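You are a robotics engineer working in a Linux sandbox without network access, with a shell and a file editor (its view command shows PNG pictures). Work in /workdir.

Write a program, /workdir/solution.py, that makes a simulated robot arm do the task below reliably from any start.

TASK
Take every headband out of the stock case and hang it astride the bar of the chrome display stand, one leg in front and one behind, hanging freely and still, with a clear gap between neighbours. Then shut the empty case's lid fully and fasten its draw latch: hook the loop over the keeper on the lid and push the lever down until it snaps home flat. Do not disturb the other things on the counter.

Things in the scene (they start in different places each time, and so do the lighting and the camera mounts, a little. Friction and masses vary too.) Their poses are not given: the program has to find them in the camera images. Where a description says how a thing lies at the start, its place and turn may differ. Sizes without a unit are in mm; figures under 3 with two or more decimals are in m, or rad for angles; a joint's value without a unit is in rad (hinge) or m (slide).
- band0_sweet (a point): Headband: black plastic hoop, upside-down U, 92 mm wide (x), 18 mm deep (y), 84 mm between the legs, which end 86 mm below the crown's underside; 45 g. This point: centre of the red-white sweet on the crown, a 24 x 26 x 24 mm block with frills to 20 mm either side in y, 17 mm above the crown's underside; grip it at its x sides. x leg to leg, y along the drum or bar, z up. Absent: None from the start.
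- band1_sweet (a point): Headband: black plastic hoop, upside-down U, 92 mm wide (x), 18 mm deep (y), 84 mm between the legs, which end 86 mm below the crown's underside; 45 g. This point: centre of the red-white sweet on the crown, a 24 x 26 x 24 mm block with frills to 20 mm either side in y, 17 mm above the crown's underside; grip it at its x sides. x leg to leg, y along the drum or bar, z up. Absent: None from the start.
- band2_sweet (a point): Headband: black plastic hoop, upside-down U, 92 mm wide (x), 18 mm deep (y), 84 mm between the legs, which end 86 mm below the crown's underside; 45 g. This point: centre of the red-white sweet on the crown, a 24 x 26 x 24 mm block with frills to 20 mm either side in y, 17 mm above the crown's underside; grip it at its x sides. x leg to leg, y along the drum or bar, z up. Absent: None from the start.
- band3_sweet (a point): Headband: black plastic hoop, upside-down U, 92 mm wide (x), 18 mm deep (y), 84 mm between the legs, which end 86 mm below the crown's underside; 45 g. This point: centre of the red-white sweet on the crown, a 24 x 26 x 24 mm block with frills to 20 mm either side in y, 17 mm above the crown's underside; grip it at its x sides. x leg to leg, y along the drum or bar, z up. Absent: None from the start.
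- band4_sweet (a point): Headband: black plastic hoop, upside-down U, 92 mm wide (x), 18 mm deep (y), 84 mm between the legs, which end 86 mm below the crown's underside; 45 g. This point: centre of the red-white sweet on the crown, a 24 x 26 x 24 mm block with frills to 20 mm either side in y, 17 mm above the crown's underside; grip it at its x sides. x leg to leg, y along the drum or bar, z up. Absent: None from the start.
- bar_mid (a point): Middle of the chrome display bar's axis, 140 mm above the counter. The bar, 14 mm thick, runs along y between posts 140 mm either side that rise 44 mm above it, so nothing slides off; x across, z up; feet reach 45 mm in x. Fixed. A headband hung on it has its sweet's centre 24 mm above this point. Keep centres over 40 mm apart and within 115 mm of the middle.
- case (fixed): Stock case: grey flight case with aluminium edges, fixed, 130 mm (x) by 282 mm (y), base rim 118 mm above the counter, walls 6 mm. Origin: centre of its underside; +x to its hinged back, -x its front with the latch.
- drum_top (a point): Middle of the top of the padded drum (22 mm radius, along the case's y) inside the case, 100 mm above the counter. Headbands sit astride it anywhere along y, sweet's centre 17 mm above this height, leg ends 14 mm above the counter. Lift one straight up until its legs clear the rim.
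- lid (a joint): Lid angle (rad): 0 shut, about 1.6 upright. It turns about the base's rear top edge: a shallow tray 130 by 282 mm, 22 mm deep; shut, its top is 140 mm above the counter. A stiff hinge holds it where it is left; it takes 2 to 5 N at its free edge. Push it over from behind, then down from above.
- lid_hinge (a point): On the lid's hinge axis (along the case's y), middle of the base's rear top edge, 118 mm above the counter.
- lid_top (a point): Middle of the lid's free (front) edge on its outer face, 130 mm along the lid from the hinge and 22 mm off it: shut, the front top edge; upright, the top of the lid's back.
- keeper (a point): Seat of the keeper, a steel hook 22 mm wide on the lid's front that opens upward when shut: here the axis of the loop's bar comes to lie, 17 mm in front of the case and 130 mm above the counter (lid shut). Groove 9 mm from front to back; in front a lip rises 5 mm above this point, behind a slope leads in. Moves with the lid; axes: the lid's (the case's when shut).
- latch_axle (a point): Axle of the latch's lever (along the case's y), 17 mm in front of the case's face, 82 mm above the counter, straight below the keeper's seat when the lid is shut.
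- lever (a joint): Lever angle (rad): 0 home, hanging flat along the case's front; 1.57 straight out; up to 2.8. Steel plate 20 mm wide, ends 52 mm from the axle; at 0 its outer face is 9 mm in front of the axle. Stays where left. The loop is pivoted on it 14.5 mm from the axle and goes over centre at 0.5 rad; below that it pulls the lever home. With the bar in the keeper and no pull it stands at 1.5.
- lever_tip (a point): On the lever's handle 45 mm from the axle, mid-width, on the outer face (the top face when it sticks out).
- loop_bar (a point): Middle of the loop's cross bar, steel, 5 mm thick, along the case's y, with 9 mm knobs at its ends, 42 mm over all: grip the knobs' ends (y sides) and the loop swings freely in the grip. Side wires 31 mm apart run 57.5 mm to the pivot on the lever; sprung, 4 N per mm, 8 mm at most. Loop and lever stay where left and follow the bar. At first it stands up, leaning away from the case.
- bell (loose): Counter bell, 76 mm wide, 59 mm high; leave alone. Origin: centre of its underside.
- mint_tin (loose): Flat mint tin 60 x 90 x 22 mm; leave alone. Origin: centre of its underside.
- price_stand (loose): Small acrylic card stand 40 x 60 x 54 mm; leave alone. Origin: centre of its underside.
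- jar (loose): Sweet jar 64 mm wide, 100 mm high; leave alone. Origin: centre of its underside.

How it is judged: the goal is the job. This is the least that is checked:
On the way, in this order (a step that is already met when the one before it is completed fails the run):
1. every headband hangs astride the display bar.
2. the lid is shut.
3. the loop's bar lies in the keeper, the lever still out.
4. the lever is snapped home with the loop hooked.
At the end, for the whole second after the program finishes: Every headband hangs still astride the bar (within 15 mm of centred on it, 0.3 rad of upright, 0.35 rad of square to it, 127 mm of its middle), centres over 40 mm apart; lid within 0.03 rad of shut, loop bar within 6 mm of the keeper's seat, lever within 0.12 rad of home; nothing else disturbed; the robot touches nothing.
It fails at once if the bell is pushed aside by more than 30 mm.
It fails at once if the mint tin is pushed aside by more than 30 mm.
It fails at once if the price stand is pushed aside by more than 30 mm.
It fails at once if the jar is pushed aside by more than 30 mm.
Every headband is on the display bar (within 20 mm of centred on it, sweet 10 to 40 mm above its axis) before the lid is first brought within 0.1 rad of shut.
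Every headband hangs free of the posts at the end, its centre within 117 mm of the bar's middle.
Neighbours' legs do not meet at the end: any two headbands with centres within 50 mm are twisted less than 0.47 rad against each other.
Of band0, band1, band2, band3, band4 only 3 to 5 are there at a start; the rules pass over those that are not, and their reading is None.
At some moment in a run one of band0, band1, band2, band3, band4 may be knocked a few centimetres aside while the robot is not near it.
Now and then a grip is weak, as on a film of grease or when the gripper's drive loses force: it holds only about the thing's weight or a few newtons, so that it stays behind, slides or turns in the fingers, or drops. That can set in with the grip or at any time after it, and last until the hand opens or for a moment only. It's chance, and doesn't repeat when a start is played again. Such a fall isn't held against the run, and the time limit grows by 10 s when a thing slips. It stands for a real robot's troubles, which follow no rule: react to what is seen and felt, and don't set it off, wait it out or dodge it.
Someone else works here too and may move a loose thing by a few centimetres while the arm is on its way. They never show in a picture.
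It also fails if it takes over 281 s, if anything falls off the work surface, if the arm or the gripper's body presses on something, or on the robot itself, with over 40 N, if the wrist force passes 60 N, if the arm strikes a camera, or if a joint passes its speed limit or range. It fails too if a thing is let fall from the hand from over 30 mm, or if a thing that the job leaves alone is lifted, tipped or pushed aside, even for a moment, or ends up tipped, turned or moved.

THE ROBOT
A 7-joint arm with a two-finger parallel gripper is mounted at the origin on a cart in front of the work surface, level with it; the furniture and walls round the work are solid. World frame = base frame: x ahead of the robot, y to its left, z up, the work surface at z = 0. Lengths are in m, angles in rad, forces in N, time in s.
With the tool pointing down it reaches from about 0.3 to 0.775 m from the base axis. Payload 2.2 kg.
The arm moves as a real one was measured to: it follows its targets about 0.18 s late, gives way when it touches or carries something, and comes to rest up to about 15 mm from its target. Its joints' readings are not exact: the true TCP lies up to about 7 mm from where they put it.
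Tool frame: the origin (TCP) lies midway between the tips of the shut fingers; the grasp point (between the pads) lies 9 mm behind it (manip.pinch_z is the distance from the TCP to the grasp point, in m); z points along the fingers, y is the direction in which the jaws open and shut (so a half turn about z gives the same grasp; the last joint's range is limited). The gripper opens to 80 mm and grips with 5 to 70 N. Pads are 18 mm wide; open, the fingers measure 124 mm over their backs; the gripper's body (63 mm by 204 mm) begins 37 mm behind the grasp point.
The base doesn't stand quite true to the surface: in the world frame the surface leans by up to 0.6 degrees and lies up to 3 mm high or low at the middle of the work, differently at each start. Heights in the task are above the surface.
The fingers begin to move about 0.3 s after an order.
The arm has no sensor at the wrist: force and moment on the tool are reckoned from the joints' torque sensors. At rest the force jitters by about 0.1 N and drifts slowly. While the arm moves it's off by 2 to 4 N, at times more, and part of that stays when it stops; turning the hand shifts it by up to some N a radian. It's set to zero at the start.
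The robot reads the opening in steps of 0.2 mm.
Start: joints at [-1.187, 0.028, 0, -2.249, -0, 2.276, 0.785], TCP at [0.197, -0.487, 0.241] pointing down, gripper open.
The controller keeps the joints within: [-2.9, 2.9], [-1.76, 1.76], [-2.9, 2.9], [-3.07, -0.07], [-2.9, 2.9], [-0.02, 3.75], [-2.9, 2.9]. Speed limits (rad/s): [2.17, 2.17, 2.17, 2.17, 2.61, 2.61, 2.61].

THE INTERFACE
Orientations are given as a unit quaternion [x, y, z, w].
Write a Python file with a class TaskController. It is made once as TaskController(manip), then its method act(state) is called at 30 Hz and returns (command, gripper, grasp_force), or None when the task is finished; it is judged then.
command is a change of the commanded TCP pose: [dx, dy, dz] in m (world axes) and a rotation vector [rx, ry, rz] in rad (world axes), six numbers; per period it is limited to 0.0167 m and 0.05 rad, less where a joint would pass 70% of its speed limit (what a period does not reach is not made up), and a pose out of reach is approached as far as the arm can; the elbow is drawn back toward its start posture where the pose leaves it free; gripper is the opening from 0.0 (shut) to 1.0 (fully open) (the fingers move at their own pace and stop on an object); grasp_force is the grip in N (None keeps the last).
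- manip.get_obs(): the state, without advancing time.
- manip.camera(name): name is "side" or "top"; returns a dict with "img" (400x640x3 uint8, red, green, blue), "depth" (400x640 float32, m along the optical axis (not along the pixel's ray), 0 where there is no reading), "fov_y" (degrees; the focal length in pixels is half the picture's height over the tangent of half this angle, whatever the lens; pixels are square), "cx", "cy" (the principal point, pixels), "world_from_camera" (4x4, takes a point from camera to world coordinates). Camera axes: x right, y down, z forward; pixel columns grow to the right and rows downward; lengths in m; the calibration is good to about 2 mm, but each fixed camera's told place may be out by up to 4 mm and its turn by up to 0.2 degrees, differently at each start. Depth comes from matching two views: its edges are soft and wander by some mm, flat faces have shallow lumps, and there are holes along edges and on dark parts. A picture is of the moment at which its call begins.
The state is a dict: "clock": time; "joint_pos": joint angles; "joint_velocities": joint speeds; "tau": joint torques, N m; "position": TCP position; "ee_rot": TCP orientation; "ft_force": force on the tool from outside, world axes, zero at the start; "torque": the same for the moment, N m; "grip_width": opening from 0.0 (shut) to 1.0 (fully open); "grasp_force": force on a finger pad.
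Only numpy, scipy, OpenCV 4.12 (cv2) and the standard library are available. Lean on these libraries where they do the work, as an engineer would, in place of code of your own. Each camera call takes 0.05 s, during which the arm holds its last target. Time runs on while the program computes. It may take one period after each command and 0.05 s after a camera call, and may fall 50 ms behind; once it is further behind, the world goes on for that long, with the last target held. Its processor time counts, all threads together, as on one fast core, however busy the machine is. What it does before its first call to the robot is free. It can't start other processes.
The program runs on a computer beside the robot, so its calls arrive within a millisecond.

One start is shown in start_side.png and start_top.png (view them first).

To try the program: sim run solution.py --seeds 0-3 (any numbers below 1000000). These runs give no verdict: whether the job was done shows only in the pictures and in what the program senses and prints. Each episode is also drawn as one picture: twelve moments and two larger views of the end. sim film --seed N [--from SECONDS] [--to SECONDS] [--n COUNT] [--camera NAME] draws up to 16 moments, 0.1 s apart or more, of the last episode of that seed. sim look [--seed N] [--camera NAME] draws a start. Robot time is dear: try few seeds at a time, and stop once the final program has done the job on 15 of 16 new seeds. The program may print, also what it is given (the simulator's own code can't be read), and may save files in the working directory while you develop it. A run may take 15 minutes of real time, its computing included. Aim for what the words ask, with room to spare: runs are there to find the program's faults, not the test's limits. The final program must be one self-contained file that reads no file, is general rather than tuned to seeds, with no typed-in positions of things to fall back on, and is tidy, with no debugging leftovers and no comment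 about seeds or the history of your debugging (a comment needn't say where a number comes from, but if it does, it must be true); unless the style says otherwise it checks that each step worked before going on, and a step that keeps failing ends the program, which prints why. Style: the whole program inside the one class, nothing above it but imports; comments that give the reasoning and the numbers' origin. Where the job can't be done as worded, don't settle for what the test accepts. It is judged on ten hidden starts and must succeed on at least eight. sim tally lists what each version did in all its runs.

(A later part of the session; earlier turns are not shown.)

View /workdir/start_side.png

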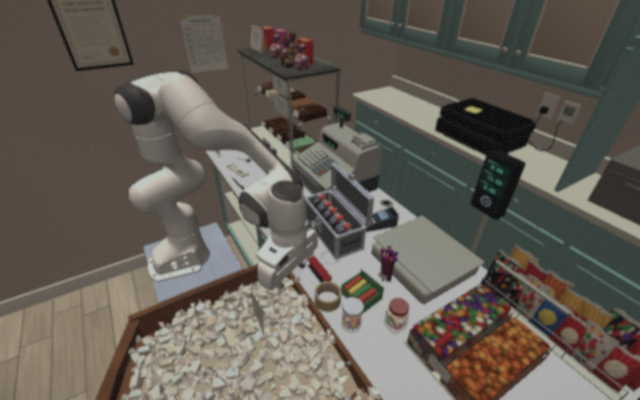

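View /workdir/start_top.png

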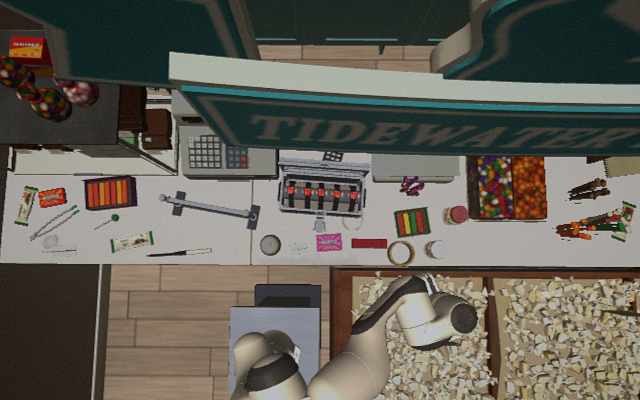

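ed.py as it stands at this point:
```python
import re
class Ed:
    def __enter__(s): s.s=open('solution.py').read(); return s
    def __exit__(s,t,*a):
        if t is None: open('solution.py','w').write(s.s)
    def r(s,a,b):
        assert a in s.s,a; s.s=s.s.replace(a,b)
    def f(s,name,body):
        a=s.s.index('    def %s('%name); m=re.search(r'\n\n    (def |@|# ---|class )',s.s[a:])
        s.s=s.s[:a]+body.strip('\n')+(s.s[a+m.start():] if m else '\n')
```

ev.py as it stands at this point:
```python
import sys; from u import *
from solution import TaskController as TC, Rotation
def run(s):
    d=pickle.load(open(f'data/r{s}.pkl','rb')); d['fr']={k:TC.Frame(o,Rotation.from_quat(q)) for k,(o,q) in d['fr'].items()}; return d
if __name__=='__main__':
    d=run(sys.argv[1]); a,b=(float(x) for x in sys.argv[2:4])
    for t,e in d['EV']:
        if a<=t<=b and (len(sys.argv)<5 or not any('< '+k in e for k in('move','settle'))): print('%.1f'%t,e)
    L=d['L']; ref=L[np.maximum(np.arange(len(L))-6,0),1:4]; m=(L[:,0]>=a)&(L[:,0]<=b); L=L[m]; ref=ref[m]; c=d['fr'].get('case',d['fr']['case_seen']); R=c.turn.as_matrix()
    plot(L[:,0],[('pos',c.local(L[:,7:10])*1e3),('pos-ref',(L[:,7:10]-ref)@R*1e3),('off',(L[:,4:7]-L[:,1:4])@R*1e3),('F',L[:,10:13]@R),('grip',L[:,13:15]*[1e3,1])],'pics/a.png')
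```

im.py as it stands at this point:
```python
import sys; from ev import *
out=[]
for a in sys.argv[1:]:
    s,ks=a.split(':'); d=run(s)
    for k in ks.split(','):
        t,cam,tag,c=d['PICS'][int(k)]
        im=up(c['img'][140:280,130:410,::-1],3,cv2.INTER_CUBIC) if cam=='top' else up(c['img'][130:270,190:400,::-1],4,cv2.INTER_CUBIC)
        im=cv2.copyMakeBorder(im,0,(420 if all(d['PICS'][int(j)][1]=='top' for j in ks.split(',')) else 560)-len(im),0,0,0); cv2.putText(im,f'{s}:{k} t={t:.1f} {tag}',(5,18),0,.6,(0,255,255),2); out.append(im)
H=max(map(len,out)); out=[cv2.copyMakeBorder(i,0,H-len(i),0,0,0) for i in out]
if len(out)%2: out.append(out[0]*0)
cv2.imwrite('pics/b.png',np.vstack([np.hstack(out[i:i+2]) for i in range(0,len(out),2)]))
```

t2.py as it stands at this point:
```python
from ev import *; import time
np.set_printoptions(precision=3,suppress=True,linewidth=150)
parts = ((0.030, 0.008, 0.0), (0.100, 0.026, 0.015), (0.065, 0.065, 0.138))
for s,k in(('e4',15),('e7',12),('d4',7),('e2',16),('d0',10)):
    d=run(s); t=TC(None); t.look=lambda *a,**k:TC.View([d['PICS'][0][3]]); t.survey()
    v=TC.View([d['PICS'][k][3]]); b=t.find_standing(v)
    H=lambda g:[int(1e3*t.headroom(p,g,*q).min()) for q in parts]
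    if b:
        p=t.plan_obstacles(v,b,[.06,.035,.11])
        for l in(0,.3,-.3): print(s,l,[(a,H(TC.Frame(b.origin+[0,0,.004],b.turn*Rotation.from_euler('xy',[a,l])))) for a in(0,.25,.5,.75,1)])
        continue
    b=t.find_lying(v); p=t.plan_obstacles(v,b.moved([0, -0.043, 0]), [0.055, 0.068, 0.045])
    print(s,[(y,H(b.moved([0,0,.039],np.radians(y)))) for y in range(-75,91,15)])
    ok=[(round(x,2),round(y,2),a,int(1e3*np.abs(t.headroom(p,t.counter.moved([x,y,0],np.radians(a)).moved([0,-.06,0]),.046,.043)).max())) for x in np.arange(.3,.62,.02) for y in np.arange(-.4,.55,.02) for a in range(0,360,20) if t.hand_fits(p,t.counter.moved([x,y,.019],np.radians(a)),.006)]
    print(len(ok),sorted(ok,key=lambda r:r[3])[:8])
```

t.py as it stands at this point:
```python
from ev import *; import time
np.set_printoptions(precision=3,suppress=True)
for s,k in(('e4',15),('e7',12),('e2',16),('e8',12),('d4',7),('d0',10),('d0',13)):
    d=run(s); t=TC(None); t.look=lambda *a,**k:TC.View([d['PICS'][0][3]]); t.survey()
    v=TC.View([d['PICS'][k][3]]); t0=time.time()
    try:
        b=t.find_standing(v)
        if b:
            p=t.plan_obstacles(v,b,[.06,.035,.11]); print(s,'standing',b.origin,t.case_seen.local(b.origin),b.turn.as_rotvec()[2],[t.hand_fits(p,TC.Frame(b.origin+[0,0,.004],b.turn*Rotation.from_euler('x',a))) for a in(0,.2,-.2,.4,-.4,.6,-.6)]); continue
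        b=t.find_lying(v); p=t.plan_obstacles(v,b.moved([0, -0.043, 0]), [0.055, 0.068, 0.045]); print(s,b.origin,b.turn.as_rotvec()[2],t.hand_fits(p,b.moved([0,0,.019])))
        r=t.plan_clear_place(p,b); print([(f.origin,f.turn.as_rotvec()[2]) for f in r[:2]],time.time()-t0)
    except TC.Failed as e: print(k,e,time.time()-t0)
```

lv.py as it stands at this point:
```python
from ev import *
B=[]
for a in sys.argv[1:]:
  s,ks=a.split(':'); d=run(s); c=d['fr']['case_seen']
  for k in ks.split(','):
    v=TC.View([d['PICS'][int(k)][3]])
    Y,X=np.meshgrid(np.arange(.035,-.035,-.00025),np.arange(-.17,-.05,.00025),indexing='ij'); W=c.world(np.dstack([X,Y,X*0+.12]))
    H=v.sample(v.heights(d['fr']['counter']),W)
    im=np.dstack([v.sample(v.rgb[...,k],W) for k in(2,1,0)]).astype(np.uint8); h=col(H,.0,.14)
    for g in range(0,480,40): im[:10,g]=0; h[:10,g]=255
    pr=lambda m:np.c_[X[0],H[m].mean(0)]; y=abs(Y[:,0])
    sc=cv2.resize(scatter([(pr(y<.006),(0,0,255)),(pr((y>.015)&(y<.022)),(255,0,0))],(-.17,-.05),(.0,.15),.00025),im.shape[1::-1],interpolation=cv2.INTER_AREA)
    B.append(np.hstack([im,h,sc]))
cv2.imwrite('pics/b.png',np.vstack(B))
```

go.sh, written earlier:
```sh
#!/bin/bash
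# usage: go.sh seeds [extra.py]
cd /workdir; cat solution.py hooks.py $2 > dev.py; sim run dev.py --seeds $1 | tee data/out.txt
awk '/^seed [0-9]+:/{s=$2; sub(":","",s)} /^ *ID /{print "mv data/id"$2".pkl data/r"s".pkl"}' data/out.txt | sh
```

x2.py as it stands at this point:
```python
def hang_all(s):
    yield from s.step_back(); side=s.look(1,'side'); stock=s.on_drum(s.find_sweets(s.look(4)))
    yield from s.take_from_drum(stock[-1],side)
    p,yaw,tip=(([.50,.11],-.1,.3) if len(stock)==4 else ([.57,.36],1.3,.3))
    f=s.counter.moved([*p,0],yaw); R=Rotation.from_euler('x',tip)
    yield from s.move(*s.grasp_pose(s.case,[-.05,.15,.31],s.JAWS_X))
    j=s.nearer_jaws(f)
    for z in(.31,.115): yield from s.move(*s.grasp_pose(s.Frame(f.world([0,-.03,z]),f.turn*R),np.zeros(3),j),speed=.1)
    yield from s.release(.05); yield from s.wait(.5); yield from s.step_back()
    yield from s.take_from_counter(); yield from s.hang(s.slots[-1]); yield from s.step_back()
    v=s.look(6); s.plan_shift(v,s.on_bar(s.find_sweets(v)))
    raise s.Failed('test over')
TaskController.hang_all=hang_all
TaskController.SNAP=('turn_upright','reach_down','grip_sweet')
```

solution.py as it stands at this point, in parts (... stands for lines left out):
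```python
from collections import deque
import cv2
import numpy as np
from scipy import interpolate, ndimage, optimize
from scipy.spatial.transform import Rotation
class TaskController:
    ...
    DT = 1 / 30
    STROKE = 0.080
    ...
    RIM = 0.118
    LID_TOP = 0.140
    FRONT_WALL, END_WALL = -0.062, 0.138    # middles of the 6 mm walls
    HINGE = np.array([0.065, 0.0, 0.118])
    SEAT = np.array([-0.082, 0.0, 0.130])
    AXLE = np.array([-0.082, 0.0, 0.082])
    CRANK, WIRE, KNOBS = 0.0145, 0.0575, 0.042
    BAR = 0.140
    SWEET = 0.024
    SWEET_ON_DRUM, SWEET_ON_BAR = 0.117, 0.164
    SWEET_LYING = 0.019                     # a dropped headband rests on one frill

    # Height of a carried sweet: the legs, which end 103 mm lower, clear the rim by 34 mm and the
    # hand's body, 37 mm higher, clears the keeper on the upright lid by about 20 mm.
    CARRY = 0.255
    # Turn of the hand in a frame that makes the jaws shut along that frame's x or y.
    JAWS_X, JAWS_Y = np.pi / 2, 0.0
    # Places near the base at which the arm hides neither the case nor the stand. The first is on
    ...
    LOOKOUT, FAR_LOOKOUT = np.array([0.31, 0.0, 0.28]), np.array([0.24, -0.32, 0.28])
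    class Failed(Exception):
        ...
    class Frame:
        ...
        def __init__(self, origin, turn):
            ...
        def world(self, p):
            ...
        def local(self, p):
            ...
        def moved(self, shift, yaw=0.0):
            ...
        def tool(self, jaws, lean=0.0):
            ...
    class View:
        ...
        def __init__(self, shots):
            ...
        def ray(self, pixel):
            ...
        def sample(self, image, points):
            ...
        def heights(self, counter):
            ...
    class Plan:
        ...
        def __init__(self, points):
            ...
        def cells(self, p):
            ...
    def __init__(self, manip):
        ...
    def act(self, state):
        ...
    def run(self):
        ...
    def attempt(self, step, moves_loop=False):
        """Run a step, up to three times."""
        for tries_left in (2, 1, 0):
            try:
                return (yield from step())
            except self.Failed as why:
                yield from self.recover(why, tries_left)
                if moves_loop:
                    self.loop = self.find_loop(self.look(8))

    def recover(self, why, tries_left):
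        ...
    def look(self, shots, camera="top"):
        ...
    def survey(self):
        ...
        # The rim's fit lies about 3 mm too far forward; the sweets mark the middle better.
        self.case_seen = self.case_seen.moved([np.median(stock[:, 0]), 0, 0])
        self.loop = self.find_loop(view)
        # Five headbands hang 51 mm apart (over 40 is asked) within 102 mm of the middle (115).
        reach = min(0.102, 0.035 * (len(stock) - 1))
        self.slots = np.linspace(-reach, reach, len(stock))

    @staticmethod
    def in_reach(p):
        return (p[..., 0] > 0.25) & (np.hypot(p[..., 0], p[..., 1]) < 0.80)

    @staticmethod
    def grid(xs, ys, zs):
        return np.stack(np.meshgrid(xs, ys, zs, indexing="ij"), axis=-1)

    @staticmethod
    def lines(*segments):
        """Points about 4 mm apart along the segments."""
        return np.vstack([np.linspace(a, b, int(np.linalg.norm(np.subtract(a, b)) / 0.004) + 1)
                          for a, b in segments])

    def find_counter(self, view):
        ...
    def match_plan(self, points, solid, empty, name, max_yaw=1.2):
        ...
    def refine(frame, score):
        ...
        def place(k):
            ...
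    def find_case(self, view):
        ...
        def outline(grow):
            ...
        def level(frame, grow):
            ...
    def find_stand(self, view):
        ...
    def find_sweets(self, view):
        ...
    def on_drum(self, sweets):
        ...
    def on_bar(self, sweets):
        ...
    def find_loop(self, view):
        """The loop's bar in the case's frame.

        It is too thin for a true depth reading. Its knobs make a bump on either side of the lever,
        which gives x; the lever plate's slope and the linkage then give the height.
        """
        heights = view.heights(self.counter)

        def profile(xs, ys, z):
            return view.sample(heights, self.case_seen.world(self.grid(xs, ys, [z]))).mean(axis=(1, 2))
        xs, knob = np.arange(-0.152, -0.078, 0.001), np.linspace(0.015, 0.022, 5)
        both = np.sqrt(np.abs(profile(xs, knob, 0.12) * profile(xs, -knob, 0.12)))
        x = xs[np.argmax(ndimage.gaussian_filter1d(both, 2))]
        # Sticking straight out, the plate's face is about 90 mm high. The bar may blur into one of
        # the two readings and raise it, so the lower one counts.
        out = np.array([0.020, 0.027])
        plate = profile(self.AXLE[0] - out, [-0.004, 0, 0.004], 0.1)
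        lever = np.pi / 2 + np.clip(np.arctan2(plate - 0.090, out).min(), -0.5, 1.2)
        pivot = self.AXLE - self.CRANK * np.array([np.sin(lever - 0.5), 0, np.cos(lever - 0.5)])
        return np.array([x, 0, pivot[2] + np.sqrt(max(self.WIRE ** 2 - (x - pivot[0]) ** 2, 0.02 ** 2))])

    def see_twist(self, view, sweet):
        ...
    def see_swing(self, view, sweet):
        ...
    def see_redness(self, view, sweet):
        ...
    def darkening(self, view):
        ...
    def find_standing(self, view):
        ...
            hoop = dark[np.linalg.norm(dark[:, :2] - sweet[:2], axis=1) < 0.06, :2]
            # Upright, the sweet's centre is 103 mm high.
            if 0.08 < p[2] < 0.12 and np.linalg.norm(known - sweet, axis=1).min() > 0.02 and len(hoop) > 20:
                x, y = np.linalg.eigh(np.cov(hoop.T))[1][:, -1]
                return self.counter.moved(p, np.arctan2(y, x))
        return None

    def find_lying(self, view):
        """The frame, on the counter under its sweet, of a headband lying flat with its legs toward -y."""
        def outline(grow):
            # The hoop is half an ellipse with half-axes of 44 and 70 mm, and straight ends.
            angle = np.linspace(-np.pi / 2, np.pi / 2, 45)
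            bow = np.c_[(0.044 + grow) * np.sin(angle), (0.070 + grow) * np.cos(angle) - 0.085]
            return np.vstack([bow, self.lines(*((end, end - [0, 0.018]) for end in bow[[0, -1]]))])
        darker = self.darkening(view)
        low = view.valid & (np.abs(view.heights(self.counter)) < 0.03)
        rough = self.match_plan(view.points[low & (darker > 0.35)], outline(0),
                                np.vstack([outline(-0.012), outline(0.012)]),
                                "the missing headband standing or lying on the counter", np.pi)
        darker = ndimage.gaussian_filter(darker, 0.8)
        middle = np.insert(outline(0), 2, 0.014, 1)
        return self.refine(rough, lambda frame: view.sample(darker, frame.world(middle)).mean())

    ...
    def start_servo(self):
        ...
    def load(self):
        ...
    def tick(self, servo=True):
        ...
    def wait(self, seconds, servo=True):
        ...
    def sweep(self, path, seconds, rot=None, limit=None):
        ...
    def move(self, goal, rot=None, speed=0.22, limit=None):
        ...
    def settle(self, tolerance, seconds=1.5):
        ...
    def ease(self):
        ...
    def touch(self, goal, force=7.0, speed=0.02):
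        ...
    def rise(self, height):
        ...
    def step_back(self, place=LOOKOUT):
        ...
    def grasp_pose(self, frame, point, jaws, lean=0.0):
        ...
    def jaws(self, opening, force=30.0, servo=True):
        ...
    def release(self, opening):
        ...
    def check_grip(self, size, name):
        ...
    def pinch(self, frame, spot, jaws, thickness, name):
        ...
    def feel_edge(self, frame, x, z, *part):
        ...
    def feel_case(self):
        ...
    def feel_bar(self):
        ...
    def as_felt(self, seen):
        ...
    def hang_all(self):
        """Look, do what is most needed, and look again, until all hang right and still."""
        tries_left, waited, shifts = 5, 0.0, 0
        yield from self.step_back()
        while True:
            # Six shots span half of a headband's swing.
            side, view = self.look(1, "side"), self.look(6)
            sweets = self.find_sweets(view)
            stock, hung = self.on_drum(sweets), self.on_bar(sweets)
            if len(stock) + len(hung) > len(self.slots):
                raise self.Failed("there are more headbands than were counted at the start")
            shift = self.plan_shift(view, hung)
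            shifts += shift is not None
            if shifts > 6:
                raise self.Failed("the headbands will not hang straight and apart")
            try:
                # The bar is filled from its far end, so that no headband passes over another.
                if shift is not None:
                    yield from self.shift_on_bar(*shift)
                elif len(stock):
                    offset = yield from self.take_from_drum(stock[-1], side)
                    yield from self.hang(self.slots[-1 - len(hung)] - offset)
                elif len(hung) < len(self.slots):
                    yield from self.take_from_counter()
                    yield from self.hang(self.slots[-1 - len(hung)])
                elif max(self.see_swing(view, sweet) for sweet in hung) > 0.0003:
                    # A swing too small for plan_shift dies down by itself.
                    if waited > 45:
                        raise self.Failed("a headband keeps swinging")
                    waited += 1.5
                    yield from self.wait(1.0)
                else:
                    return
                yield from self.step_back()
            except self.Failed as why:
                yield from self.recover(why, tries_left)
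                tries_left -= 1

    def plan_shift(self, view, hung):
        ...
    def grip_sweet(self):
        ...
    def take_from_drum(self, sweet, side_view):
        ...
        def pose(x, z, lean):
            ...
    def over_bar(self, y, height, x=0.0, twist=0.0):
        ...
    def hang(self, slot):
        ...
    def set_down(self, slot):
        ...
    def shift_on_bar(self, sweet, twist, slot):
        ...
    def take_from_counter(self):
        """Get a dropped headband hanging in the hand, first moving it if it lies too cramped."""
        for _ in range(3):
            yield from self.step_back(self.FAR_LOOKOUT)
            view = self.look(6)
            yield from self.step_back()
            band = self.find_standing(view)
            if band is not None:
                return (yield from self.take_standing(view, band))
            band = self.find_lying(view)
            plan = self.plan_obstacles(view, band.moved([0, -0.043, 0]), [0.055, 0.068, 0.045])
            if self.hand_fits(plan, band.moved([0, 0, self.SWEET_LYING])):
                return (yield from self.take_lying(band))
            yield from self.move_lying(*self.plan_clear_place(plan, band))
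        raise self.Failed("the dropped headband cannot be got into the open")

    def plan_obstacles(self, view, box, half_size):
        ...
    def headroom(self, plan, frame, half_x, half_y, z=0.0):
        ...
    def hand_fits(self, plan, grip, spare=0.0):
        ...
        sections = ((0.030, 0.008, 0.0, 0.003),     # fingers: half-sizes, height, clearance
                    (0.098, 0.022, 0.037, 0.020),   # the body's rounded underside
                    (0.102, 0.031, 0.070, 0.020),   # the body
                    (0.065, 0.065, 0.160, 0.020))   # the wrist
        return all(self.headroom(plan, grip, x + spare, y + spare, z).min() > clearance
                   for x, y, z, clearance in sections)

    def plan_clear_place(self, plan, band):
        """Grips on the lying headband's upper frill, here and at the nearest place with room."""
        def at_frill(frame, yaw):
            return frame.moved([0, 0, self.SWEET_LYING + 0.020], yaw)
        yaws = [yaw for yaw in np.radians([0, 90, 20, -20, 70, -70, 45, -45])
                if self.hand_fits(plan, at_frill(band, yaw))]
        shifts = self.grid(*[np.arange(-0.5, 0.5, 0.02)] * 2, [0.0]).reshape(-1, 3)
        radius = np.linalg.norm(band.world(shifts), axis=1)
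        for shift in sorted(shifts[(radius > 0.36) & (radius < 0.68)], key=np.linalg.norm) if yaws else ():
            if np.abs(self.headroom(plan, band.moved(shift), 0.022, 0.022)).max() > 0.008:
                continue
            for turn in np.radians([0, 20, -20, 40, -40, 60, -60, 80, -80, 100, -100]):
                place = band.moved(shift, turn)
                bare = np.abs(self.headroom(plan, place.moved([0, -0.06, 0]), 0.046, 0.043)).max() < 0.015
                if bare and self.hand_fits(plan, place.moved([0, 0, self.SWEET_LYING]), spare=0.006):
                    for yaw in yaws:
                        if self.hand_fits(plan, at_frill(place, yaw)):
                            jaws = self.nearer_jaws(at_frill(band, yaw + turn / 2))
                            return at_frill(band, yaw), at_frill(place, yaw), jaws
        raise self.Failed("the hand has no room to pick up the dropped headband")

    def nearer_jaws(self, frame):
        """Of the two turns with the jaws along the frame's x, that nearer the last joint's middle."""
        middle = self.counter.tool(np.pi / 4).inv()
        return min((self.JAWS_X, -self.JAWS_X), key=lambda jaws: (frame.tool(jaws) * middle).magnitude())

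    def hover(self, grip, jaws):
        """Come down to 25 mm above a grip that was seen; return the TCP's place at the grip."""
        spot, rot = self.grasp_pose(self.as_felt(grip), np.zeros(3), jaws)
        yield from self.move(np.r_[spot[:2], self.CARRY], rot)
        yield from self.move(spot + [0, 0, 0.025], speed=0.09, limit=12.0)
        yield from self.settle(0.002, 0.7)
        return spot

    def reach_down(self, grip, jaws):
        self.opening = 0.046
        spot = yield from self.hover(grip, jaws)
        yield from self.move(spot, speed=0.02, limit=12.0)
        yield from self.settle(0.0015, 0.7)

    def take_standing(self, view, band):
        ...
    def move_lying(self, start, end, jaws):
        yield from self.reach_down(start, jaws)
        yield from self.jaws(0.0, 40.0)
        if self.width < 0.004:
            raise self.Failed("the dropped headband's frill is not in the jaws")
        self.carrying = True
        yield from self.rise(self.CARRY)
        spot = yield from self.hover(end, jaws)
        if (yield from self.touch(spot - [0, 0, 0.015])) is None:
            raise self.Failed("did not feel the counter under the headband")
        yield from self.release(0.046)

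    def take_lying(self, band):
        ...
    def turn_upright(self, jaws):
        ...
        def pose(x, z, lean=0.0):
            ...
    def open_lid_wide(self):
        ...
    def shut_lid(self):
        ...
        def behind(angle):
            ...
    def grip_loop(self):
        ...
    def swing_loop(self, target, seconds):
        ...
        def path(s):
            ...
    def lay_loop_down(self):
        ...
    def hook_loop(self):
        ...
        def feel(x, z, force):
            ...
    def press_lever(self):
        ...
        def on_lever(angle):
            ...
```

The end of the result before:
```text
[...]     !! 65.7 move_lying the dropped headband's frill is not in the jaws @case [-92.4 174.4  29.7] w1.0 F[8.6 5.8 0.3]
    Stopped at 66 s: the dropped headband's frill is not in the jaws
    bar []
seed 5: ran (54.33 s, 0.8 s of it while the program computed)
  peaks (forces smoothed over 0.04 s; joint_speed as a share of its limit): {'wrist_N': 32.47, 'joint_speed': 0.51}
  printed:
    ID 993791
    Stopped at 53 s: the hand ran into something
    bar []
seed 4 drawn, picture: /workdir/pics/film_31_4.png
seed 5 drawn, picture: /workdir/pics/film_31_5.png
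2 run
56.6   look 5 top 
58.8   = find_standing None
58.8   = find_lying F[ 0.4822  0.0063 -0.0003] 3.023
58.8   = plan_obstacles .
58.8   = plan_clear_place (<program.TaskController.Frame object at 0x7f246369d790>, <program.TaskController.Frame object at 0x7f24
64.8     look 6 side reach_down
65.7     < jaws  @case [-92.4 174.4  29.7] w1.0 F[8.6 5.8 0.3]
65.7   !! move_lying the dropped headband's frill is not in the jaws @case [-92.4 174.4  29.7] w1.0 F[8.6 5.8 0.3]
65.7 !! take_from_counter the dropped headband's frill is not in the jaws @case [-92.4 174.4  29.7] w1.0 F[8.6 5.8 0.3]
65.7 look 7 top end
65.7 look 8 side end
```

```bash
cd /workdir; python3 - <<'E'
from ed import Ed
with Ed() as e:
    e.r("    SWEET_LYING = 0.019                     # a dropped headband rests on one frill\n","    SWEET_LYING = 0.015                     # 2 mm above its middle, to keep the fingertips off the counter\n")
    e.r('''    def find_lying(''','''    @staticmethod
    def hoop(angle, grow=0.0):
        """Points of a lying hoop about its sweet: half an ellipse with half-axes of 44 and 70 mm."""
        return np.c_[(0.044 + grow) * np.sin(angle), (0.070 + grow) * np.cos(angle) - 0.085]

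    def find_lying(''')
    e.r('''            # The hoop is half an ellipse with half-axes of 44 and 70 mm, and straight ends.
            angle = np.linspace(-np.pi / 2, np.pi / 2, 45)
            bow = np.c_[(0.044 + grow) * np.sin(angle), (0.070 + grow) * np.cos(angle) - 0.085]
''','''            bow = self.hoop(np.linspace(-np.pi / 2, np.pi / 2, 45), grow)
''')
    e.f('plan_clear_place','''
    def plan_clear_place(self, plan, band):
        """A grip on the lying hoop, here and at the nearest place where its sweet can be got at."""
        def on_hoop(frame, angle):
            across = np.arctan2(0.044 * np.cos(angle), 0.070 * np.sin(angle))
            return frame.moved([*self.hoop(angle)[0], 0.019], across)
        angles = [a for a in (0.9, -0.9, 1.1, -1.1, 0.7, -0.7, 1.3, -1.3, 1.55, -1.55)
                  if self.hand_fits(plan, on_hoop(band, a))]
        shifts = self.grid(*[np.arange(-0.5, 0.5, 0.02)] * 2, [0.0]).reshape(-1, 3)
        radius = np.linalg.norm(band.world(shifts), axis=1)
        for shift in sorted(shifts[(radius > 0.36) & (radius < 0.68)], key=np.linalg.norm) if angles else ():
            if np.abs(self.headroom(plan, band.moved(shift), 0.022, 0.022)).max() > 0.008:
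                continue
            for turn in np.radians([0, 20, -20, 40, -40, 60, -60, 80, -80, 100, -100]):
                place = band.moved(shift, turn)
                bare = np.abs(self.headroom(plan, place.moved([0, -0.06, 0]), 0.046, 0.043)).max() < 0.015
                if bare and self.hand_fits(plan, place.moved([0, 0, self.SWEET_LYING]), spare=0.006):
                    for angle in angles:
                        start, end = on_hoop(band, angle), on_hoop(place, angle)
                        if self.hand_fits(plan, end):
                            return start, end, self.nearer_jaws(start.moved(np.zeros(3), turn / 2))
        raise self.Failed("the hand has no room to pick up the dropped headband")
''')
    e.r('''        if self.width < 0.004:
            raise self.Failed("the dropped headband's frill is not in the jaws")
''','''        self.check_grip(0.005, "hoop")
''')
    e.r("def reach_down(self, grip, jaws):\n        self.opening = 0.046","def reach_down(self, grip, jaws, opening=0.044):\n        self.opening = opening")
    e.r("self.reach_down(start, jaws)","self.reach_down(start, jaws, 0.026)"); e.r("self.release(0.046)","self.release(0.026)")
E
sed -i 's/\[.57,.36\],1.3/[.34,.38],1.3/' x2.py
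./go.sh 4,5 x2.py; for s in 4 5; do python3 ev.py $s 0 300 | sed -n '/> take_from_counter/,/> shut_lid/p' | grep -E "look|find_|jaws|touch|upright|plan_|see_" | cut -c1-130;  done
```

```text
seed 4: ran (61.0 s, 1.5 s of it while the program computed)
  peaks (forces smoothed over 0.04 s; joint_speed as a share of its limit): {'wrist_N': 15.1, 'joint_speed': 0.51}
  printed:
    ID 610714
    !! 58.7 take_from_counter the hand has no room to pick up the dropped headband @case [-276.7  154.8  273. ] w50.0 F[7.7 6.  0.3]
    Stopped at 59 s: the hand has no room to pick up the dropped headband
    bar []
seed 5: ran (65.93 s, 1.89 s of it while the program computed)
  peaks (forces smoothed over 0.04 s; joint_speed as a share of its limit): {'wrist_N': 15.76, 'joint_speed': 0.52}; upsets: ['band4 knocked at 57.9 s']
  printed:
    ID 993791
    !! 63.3 take_from_counter the hand has no room to pick up the dropped headband @case [-296.2   72.9  276.5] w50.0 F[ 3.  -6.4 -0.5]
    Stopped at 63 s: the hand has no room to pick up the dropped headband
    bar []
seed 4 drawn, picture: /workdir/pics/film_33_4.png
seed 5 drawn, picture: /workdir/pics/film_33_5.png
2 run
56.5   look 5 top 
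58.7   = find_standing None
58.7   = find_lying F[ 0.4822  0.0063 -0.0003] 3.024
58.7   = plan_obstacles .
58.7 look 6 top end
58.7 look 7 side end
61.1   look 5 top 
63.3   = find_standing None
63.3   = find_lying F[0.4262 0.2821 0.0008] -1.993
63.3   = plan_obstacles .
63.3 look 6 top end
63.3 look 7 side end
```

```bash
cd /workdir; python3 im.py 4:5 5:5; cp data/r4.pkl data/rf4.pkl;  cp data/r5.pkl data/rf5.pkl; cat > t2.py <<'E'
from ev import *
parts = ((0.030, 0.008, 0.0), (0.098, 0.022, 0.037),(.102,.031,.07), (0.065, 0.065, 0.16))
for s,k in(('f4',5),('f5',5),('e4',15),('e7',12)):
    d=run(s); t=TC(None); t.look=lambda *a,**k:TC.View([d['PICS'][0][3]]); t.survey()
    v=TC.View([d['PICS'][k][3]]); H=lambda g:[int(1e3*t.headroom(p,g,*q).min()) for q in parts]
    b=t.find_lying(v); p=t.plan_obstacles(v,b.moved([0, -0.043, 0]), [0.055, 0.068, 0.045]); print(s,H(b.moved([0,0,.015])))
    for a in(-1.55,-1.2,-.9,-.7,-.55,.55,.7,.9,1.2,1.55): print('  ',a,H(b.moved([*t.hoop(a)[0],.019],np.arctan2(.044*np.cos(a),.07*np.sin(a)))))
E
python3 t2.py
```

View /workdir/pics/b.png

```text
f4 [10, -44, -31, 59]
   -1.55 [15, -76, -43, 66]
   -1.2 [15, -82, -49, 61]
   -0.9 [14, -59, -38, 61]
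   -0.7 [13, -60, -27, 63]
   -0.55 [13, -60, -27, 63]
   0.55 [6, 16, 48, 122]
   0.7 [-14, 9, 32, 122]
   0.9 [-25, 0, 32, 122]
   1.2 [-25, 0, 32, 122]
   1.55 [-8, 11, 37, 122]
f5 [-5, -125, -98, 29]
   -1.55 [4, 39, 69, 162]
   -1.2 [16, 37, -58, 34]
   -0.9 [16, -127, -94, 36]
   -0.7 [15, -127, -94, 35]
   -0.55 [10, -121, -94, 35]
   0.55 [15, -88, -56, 33]
   0.7 [14, -88, -55, 33]
   0.9 [4, 36, 69, 35]
   1.2 [0, 36, 69, 159]
   1.55 [3, 39, 69, 159]
e4 [-25, -5, 27, 117]
   -1.55 [-97, -60, -27, 62]
   -1.2 [-85, -60, -27, 62]
   -0.9 [14, 34, -25, 62]
   -0.7 [14, 50, 81, 62]
   -0.55 [14, 50, 70, 62]
   0.55 [-22, -60, -27, 121]
   0.7 [-13, -60, -27, 121]
   0.9 [13, -60, -27, 121]
   1.2 [13, -60, -27, 135]
   1.55 [13, -60, -27, 163]
e7 [-112, -126, -93, -3]
   -1.55 [-128, -119, -94, -4]
   -1.2 [-124, -87, -54, -4]
   -0.9 [-122, -112, -86, 0]
   -0.7 [-121, -122, -89, 0]
   -0.55 [-94, -122, -89, 0]
   0.55 [15, -75, -53, 38]
   0.7 [15, -86, -53, 37]
   0.9 [15, -86, -54, 37]
   1.2 [-1, -944, -911, -821]
   1.55 [-90, -944, -911, -821]
```

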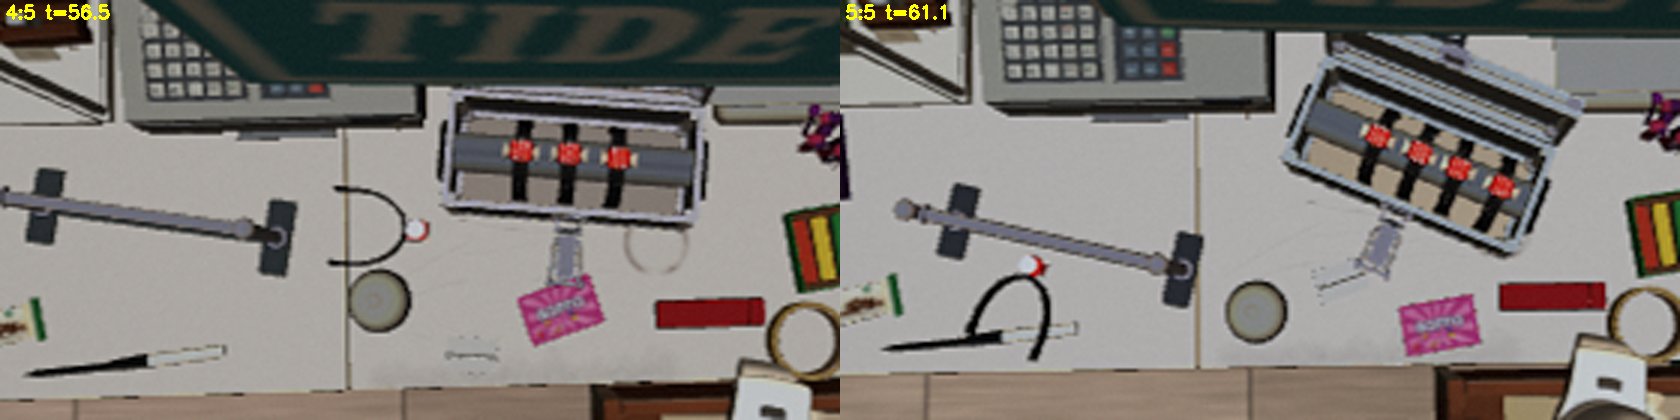

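```bash
cd /workdir; python3 - <<'E'
from ed import Ed
with Ed() as e:
    e.r("for turn in np.radians([0, 20, -20, 40, -40, 60, -60, 80, -80, 100, -100]):","for turn in sorted(np.radians(range(-120, 121, 15)), key=abs):")
    e.r("radius > 0.36","radius > 0.34"); e.r("0.022, 0.022)).max() > 0.008","0.015, 0.015)).max() > 0.010")
    e.r("0.046, 0.043)).max() < 0.015","0.044, 0.040)).max() < 0.017")
    e.r("1.55, -1.55)\n","1.55, -1.55, 0.6, -0.6)\n"); e.r("spare=0.006","spare=0.004")
E
sed -i "s/for s,k in(.*/for s,k in(('f4',5),('f5',5),('e4',15),('e7',12)):/" t.py; python3 t.py
```

```text
f4 [ 0.482  0.006 -0.   ] 3.0230903798861037 False
5 the hand has no room to pick up the dropped headband 1.4716129302978516
f5 [0.426 0.282 0.001] -1.992159770832918 False
[(array([0.374, 0.268, 0.02 ]), np.float64(-1.5294739443106433)), (array([0.327, 0.438, 0.021]), np.float64(-3.100251070070713))] 1.413283109664917
e4 [ 0.43   0.012 -0.   ] 1.5982263849367218 False
[(array([ 0.458, -0.012,  0.019]), np.float64(-2.28644581754861)), (array([0.373, 0.166, 0.019]), np.float64(-2.28644581754861))] 1.1953670978546143
e7 [0.512 0.179 0.001] 0.25250034769647495 False
12 the hand has no room to pick up the dropped headband 1.421351432800293
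```

```bash
cd /workdir; ./go.sh 5 x2.py; python3 ev.py 5 0 300 | sed -n '/> take_from_counter/,/> shut_lid/p' | grep -E "look|find_|jaws|touch|upright|plan_|see_" | cut -c1-130
```

```text
seed 5: ran (122.18 s, 2.45 s of it while the program computed)
  peaks (forces smoothed over 0.04 s; joint_speed as a share of its limit): {'wrist_N': 20.51, 'joint_speed': 0.55}; upsets: ['band4 knocked at 57.9 s']
  printed:
    ID 993791
    Stopped at 120 s: test over
    bar [[2.0, 101.0, 161.0]]
seed 5 drawn, picture: /workdir/pics/film_34_5.png
1 run
60.8   look 5 top 
63.0   = find_standing None
63.0   = find_lying F[0.426  0.2822 0.0008] -1.994
63.0   = plan_obstacles .
63.0   = plan_clear_place (<program.TaskController.Frame object at 0x7fc2e76aec90>, <program.TaskController.Frame object at 0x7fc2
70.0     look 6 side reach_down
70.8     < jaws  @stand [-82.1   6.5   9.7] w4.1 F[ 5.7 -2.6  0.1]
79.8     < touch [0.3254 0.4453 0.0171] @stand [-173.6  172.6   11.2] w4.1 F[ 1.9 -6.4  3.7]
80.4       < jaws  @stand [-174.5  172.3   11.9] w25.2 F[ 3.1 -5.6  3.3]
85.9   look 7 top 
88.0   = find_standing None
88.0   = find_lying F[0.3251 0.3926 0.0018] 2.458
88.0   = plan_obstacles .
95.0     look 8 side reach_down
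95.8       < jaws  @stand [-150.7  112.6   12.2] w24.7 F[  6.1 -15.2  16. ]
95.8     look 9 side grip_sweet
99.8     > turn_upright 0.0
107.5         < jaws  @case [-76.2  84.6 180.8] w23.5 F[-0.9 -3.5 -1. ]
107.5       look 10 side grip_sweet
110.5     < turn_upright  @case [-89.8  84.5 246.4] w23.5 F[ 1.2 -6.1 -0.4]
110.5     look 11 side turn_upright
116.8     < touch [0.4793 0.3369 0.164 ] @stand [  0.7 101.8 158.2] w23.5 F[ 2.4 -7.4  4.2]
117.5       < jaws  @stand [  0.8 101.5 158.1] w49.5 F[ 1.9 -6.4  0.3]
120.2 look 12 top 
120.2 = see_twist 4.258507529518839e-05
120.2 = see_swing 0.0
120.2 = plan_shift None
120.2 look 13 top end
120.2 look 14 side end
```

```bash
cd /workdir; cat > x3.py <<'E'
_t=TaskController.take_from_drum; _s=TaskController.swing_loop
def take(s,*a):
    s.nt=getattr(s,'nt',0)+1; g=_t(s,*a)
    while True:
        try: c=next(g)
        except StopIteration as e: return e.value
        if s.carrying and s.pos[2]>{1:.118,2:.17,4:.225}.get(s.nt,9): s.opening=.029; s.carrying=False
        yield c
def swing(s,*a):
    s.ns=getattr(s,'ns',0)+1
    for i,c in enumerate(_s(s,*a)):
        if (s.ns==1 and i==12) or (s.ns==3 and i==25) or (s.ns in(5,) and i==(14 if len(s.slots)==3 else 35)): s.opening=.05
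        yield c
TaskController.take_from_drum=take; TaskController.swing_loop=swing
E
./go.sh 6,8 x3.py | cut -c1-170; for s in 6 8; do python3 ev.py $s 0 300 | grep -E "find_loop|> take_from_drum"; done
```

```text
seed 6: ran (185.72 s, 1.1 s of it while the program computed)
  peaks (forces smoothed over 0.04 s; joint_speed as a share of its limit): {'wrist_N': 42.2, 'joint_speed': 0.61}; upsets: ['band0 knocked at 20.4 s']
  printed:
    ID 182963
    !! 22.6 swing_loop the loop is not in the jaws (they are 50 mm apart) @case [-142.5    0.6   97.3] w50.0 F[-9.   0.8 -0.7]
    Trying again at 26 s: the loop is not in the jaws (they are 50 mm apart)
    !! 57.5 take_from_drum the sweet is not in the jaws (they are 29 mm apart) @case [-22.  106.3 242.6] w29.1 F[-7.5 -6.3 -2.2]
    Trying again at 59 s: the sweet is not in the jaws (they are 29 mm apart)
    !! 66.2 take_from_drum the sweet is not in the jaws (they are 29 mm apart) @case [-21.8 108.8 242.8] w29.1 F[-7.8 -6.8 -2. ]
    Trying again at 68 s: the sweet is not in the jaws (they are 29 mm apart)
    !! 94.5 hang the sweet is not in the jaws (they are 29 mm apart) @stand [  3.1  33.7 245.5] w29.1 F[-5.8 -7.4  0.1]
    Trying again at 97 s: the sweet is not in the jaws (they are 29 mm apart)
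    !! 161.2 swing_loop the loop is not in the jaws (they are 50 mm apart) @case [-104.3    0.4  127. ] w50.0 F[-9.2  0.1 -1.1]
    Trying again at 164 s: the loop is not in the jaws (they are 50 mm apart)
    !! 174.4 swing_loop the loop is not in the jaws (they are 50 mm apart) @case [-77.6   0.6 133.2] w50.0 F[-7.9  0.  -1.4]
    Trying again at 177 s: the loop is not in the jaws (they are 50 mm apart)
    !! 181.8 grip_loop the loop is not in the jaws (they are 22 mm apart) @case [-80.5  -0.4 117.1] w21.8 F[-7.8  0.4  1. ]
    !! 184.0 step_back the hand ran into something @case [-81.4   1.1 129.8] w40.5 F[-9.3  3.3 -1.6]
    Stopped at 184 s: the hand ran into something
    bar [[2.0, -107.0, 162.0], [3.0, -35.0, 161.0], [1.0, 33.0, 160.0], [1.0, 101.0, 162.0]]
seed 8: ran (172.27 s, 1.05 s of it while the program computed)
  peaks (forces smoothed over 0.04 s; joint_speed as a share of its limit): {'wrist_N': 37.03, 'joint_speed': 0.51}; upsets: ['band2 knocked at 16.7 s']
  printed:
    ID 195874
    !! 21.1 swing_loop the loop is not in the jaws (they are 50 mm apart) @case [-141.8    0.2   96.9] w50.0 F[5.6 1.6 0.7]
    Trying again at 25 s: the loop is not in the jaws (they are 50 mm apart)
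    !! 57.7 take_from_drum the sweet is not in the jaws (they are 29 mm apart) @case [-19.5  73.3 242.8] w29.1 F[ 6.7 10.1  1.4]
    Trying again at 60 s: the sweet is not in the jaws (they are 29 mm apart)
    !! 66.8 take_from_drum the sweet is not in the jaws (they are 29 mm apart) @case [-19.5  76.2 243.2] w29.1 F[7.7 9.5 1.9]
    Trying again at 69 s: the sweet is not in the jaws (they are 29 mm apart)
    !! 95.0 hang the sweet is not in the jaws (they are 29 mm apart) @stand [  1.8   0.2 246. ] w29.1 F[ 9.7  9.8 -0.7]
    Trying again at 97 s: the sweet is not in the jaws (they are 29 mm apart)
    !! 146.8 swing_loop the loop is not in the jaws (they are 50 mm apart) @case [-104.3   -0.6  126.8] w50.0 F[ 6.6  3.4 -0.5]
    Trying again at 150 s: the loop is not in the jaws (they are 50 mm apart)
    !! 160.4 swing_loop the loop is not in the jaws (they are 50 mm apart) @case [-79.3  -1.7 135.9] w50.0 F[4.6 1.2 0.6]
    Trying again at 164 s: the loop is not in the jaws (they are 50 mm apart)
    !! 168.6 grip_loop the loop is not in the jaws (they are 21 mm apart) @case [-96.4  -0.5 117.3] w21.1 F[7.1 2.8 1.2]
    !! 170.6 step_back the hand ran into something @case [-89.4  -0.7 128.9] w40.5 F[ 3.4  4.5 -2.8]
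    Stopped at 171 s: the hand ran into something
    bar [[2.0, -71.0, 162.0], [2.0, -1.0, 164.0], [-1.0, 74.0, 161.0]]
seed 6 drawn, picture: /workdir/pics/film_36_6.png
seed 8 drawn, picture: /workdir/pics/film_36_8.png
2 run
0.0 = find_loop [-0.125   0.      0.1227]
25.7   = find_loop [-0.131   0.      0.1175]
50.1   > take_from_drum [0.001  0.1048 0.1147] .
59.4   > take_from_drum [-0.0064  0.1067  0.1133] .
68.1   > take_from_drum [-0.0032  0.1128  0.1145] .
84.2   > take_from_drum [0.0005 0.0476 0.1148] .
96.7   > take_from_drum [-0.0001  0.0488  0.1138] .
112.9   > take_from_drum [-0.002  -0.0044  0.1159] .
129.0   > take_from_drum [-0.0033 -0.0716  0.1139] .
164.2   = find_loop [-0.121   0.      0.1252]
177.4   = find_loop [-0.081   0.      0.1266]
0.0 = find_loop [-0.126   0.      0.1208]
24.7   = find_loop [-0.13    0.      0.1157]
50.4   > take_from_drum [0.0002 0.0735 0.1138] .
59.7   > take_from_drum [-0.0036  0.0766  0.116 ] .
68.8   > take_from_drum [-0.0052  0.0778  0.1145] .
84.4   > take_from_drum [-0.0002 -0.0577  0.1163] .
97.3   > take_from_drum [-0.0004 -0.0557  0.1163] .
113.8   > take_from_drum [ 0.0007 -0.1077  0.1146] .
150.2   = find_loop [-0.121   0.      0.1251]
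163.8   = find_loop [-0.097   0.      0.1269]
```

```bash
cd /workdir; python3 lv.py 6:-4,-3 8:-4,-3; python3 - <<'E'
from ev import *
for s in (6,8):
    L=run(s)['L']; F=np.linalg.norm(L[:,10:13],axis=1); print(np.unique(L[F>28,0].round(0)))
E
```

View /workdir/pics/b.png

```text
[183.]
[170.]
```

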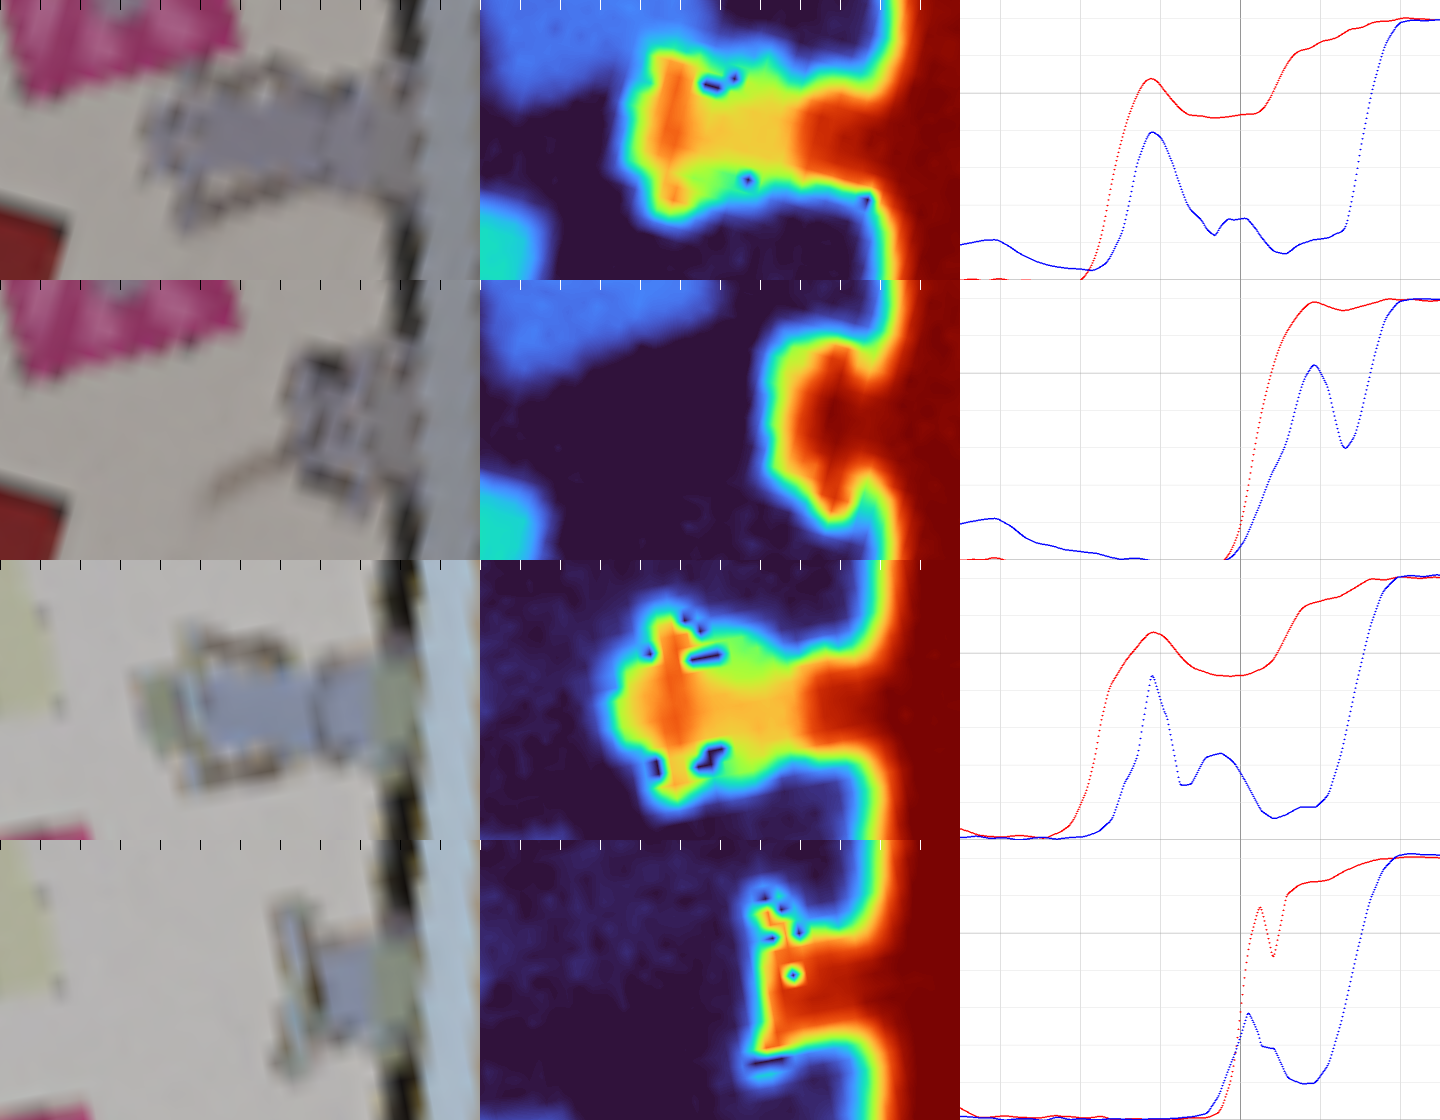

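```bash
cd /workdir; python3 - <<'E'
from ed import Ed
with Ed() as e:
    e.r('''.min(), -0.5, 1.2)
''','''.min(), -0.3, 1.0)
        if plate[1] < max(0.04, plate[0] - 0.015):
            lever = 2.6     # the plate ends short of the outer reading, so it stands nearly upright
''')
    e.r("                yield from self.recover(why, tries_left)\n                if moves_loop:","                if moves_loop:\n                    self.opening = self.STROKE      # lest the fingers catch under the knobs\n                yield from self.recover(why, tries_left)\n                if moves_loop:")
E
sed -i 's/{1:.118,2:.17,4:.225}/{}/' x3.py; ./go.sh 6,8 x3.py | cut -c1-170; for s in 6 8; do python3 ev.py $s 0 300 | grep -E "find_loop"; done
```

```text
seed 6: ran (180.26 s, 0.99 s of it while the program computed)
  peaks (forces smoothed over 0.04 s; joint_speed as a share of its limit): {'wrist_N': 18.22, 'joint_speed': 0.61}; upsets: ['band0 knocked at 20.4 s']
  printed:
    ID 182963
    !! 23.0 swing_loop the loop is not in the jaws (they are 50 mm apart) @case [-142.1    0.1   97.3] w50.0 F[-7.6  0.3  1. ]
    Trying again at 26 s: the loop is not in the jaws (they are 50 mm apart)
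    !! 131.8 swing_loop the loop is not in the jaws (they are 50 mm apart) @case [-104.3    0.4  126.9] w50.0 F[-7.7  0.2  1.7]
    Trying again at 135 s: the loop is not in the jaws (they are 50 mm apart)
    !! 149.6 hook_loop the loop is not in the jaws (they are 50 mm apart) @case [-97.6  -1.6  91.8] w50.0 F[-6.7 -0.5  0.8]
    Trying again at 153 s: the loop is not in the jaws (they are 50 mm apart)
    Done at 178 s: 4 headbands hung, case latched
    bar [[2.0, -106.0, 160.0], [2.0, -35.0, 160.0], [0.0, 34.0, 161.0], [0.0, 102.0, 162.0]]
seed 8: ran (163.49 s, 1.01 s of it while the program computed)
  peaks (forces smoothed over 0.04 s; joint_speed as a share of its limit): {'wrist_N': 17.19, 'joint_speed': 0.51}; upsets: ['band2 knocked at 16.6 s']
  printed:
    ID 195874
    !! 21.0 swing_loop the loop is not in the jaws (they are 50 mm apart) @case [-141.8    0.2   96.9] w50.0 F[5.6 2.  1. ]
    Trying again at 25 s: the loop is not in the jaws (they are 50 mm apart)
    !! 118.2 swing_loop the loop is not in the jaws (they are 50 mm apart) @case [-104.4   -0.5  126.8] w50.0 F[ 5.4  1.  -0.6]
    Trying again at 122 s: the loop is not in the jaws (they are 50 mm apart)
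    !! 132.8 swing_loop the loop is not in the jaws (they are 50 mm apart) @case [-79.4  -1.8 133.6] w50.0 F[6.1 1.3 0.7]
    Trying again at 137 s: the loop is not in the jaws (they are 50 mm apart)
    Done at 161 s: 3 headbands hung, case latched
    bar [[3.0, -71.0, 162.0], [2.0, -2.0, 164.0], [2.0, 71.0, 162.0]]
seed 6 drawn, picture: /workdir/pics/film_38_6.png
seed 8 drawn, picture: /workdir/pics/film_38_8.png
2 run
0.0 = find_loop [-0.125   0.      0.1227]
26.4   = find_loop [-0.133   0.      0.1155]
135.2   = find_loop [-0.12    0.      0.1254]
153.1   = find_loop [-0.099   0.      0.1332]
177.8 = find_loop [-0.082   0.      0.1454]
0.0 = find_loop [-0.126   0.      0.1208]
25.0   = find_loop [-0.128   0.      0.1174]
122.0   = find_loop [-0.123   0.      0.1221]
136.6   = find_loop [-0.097   0.      0.1468]
161.0 = find_loop [-0.085  0.     0.146]
```

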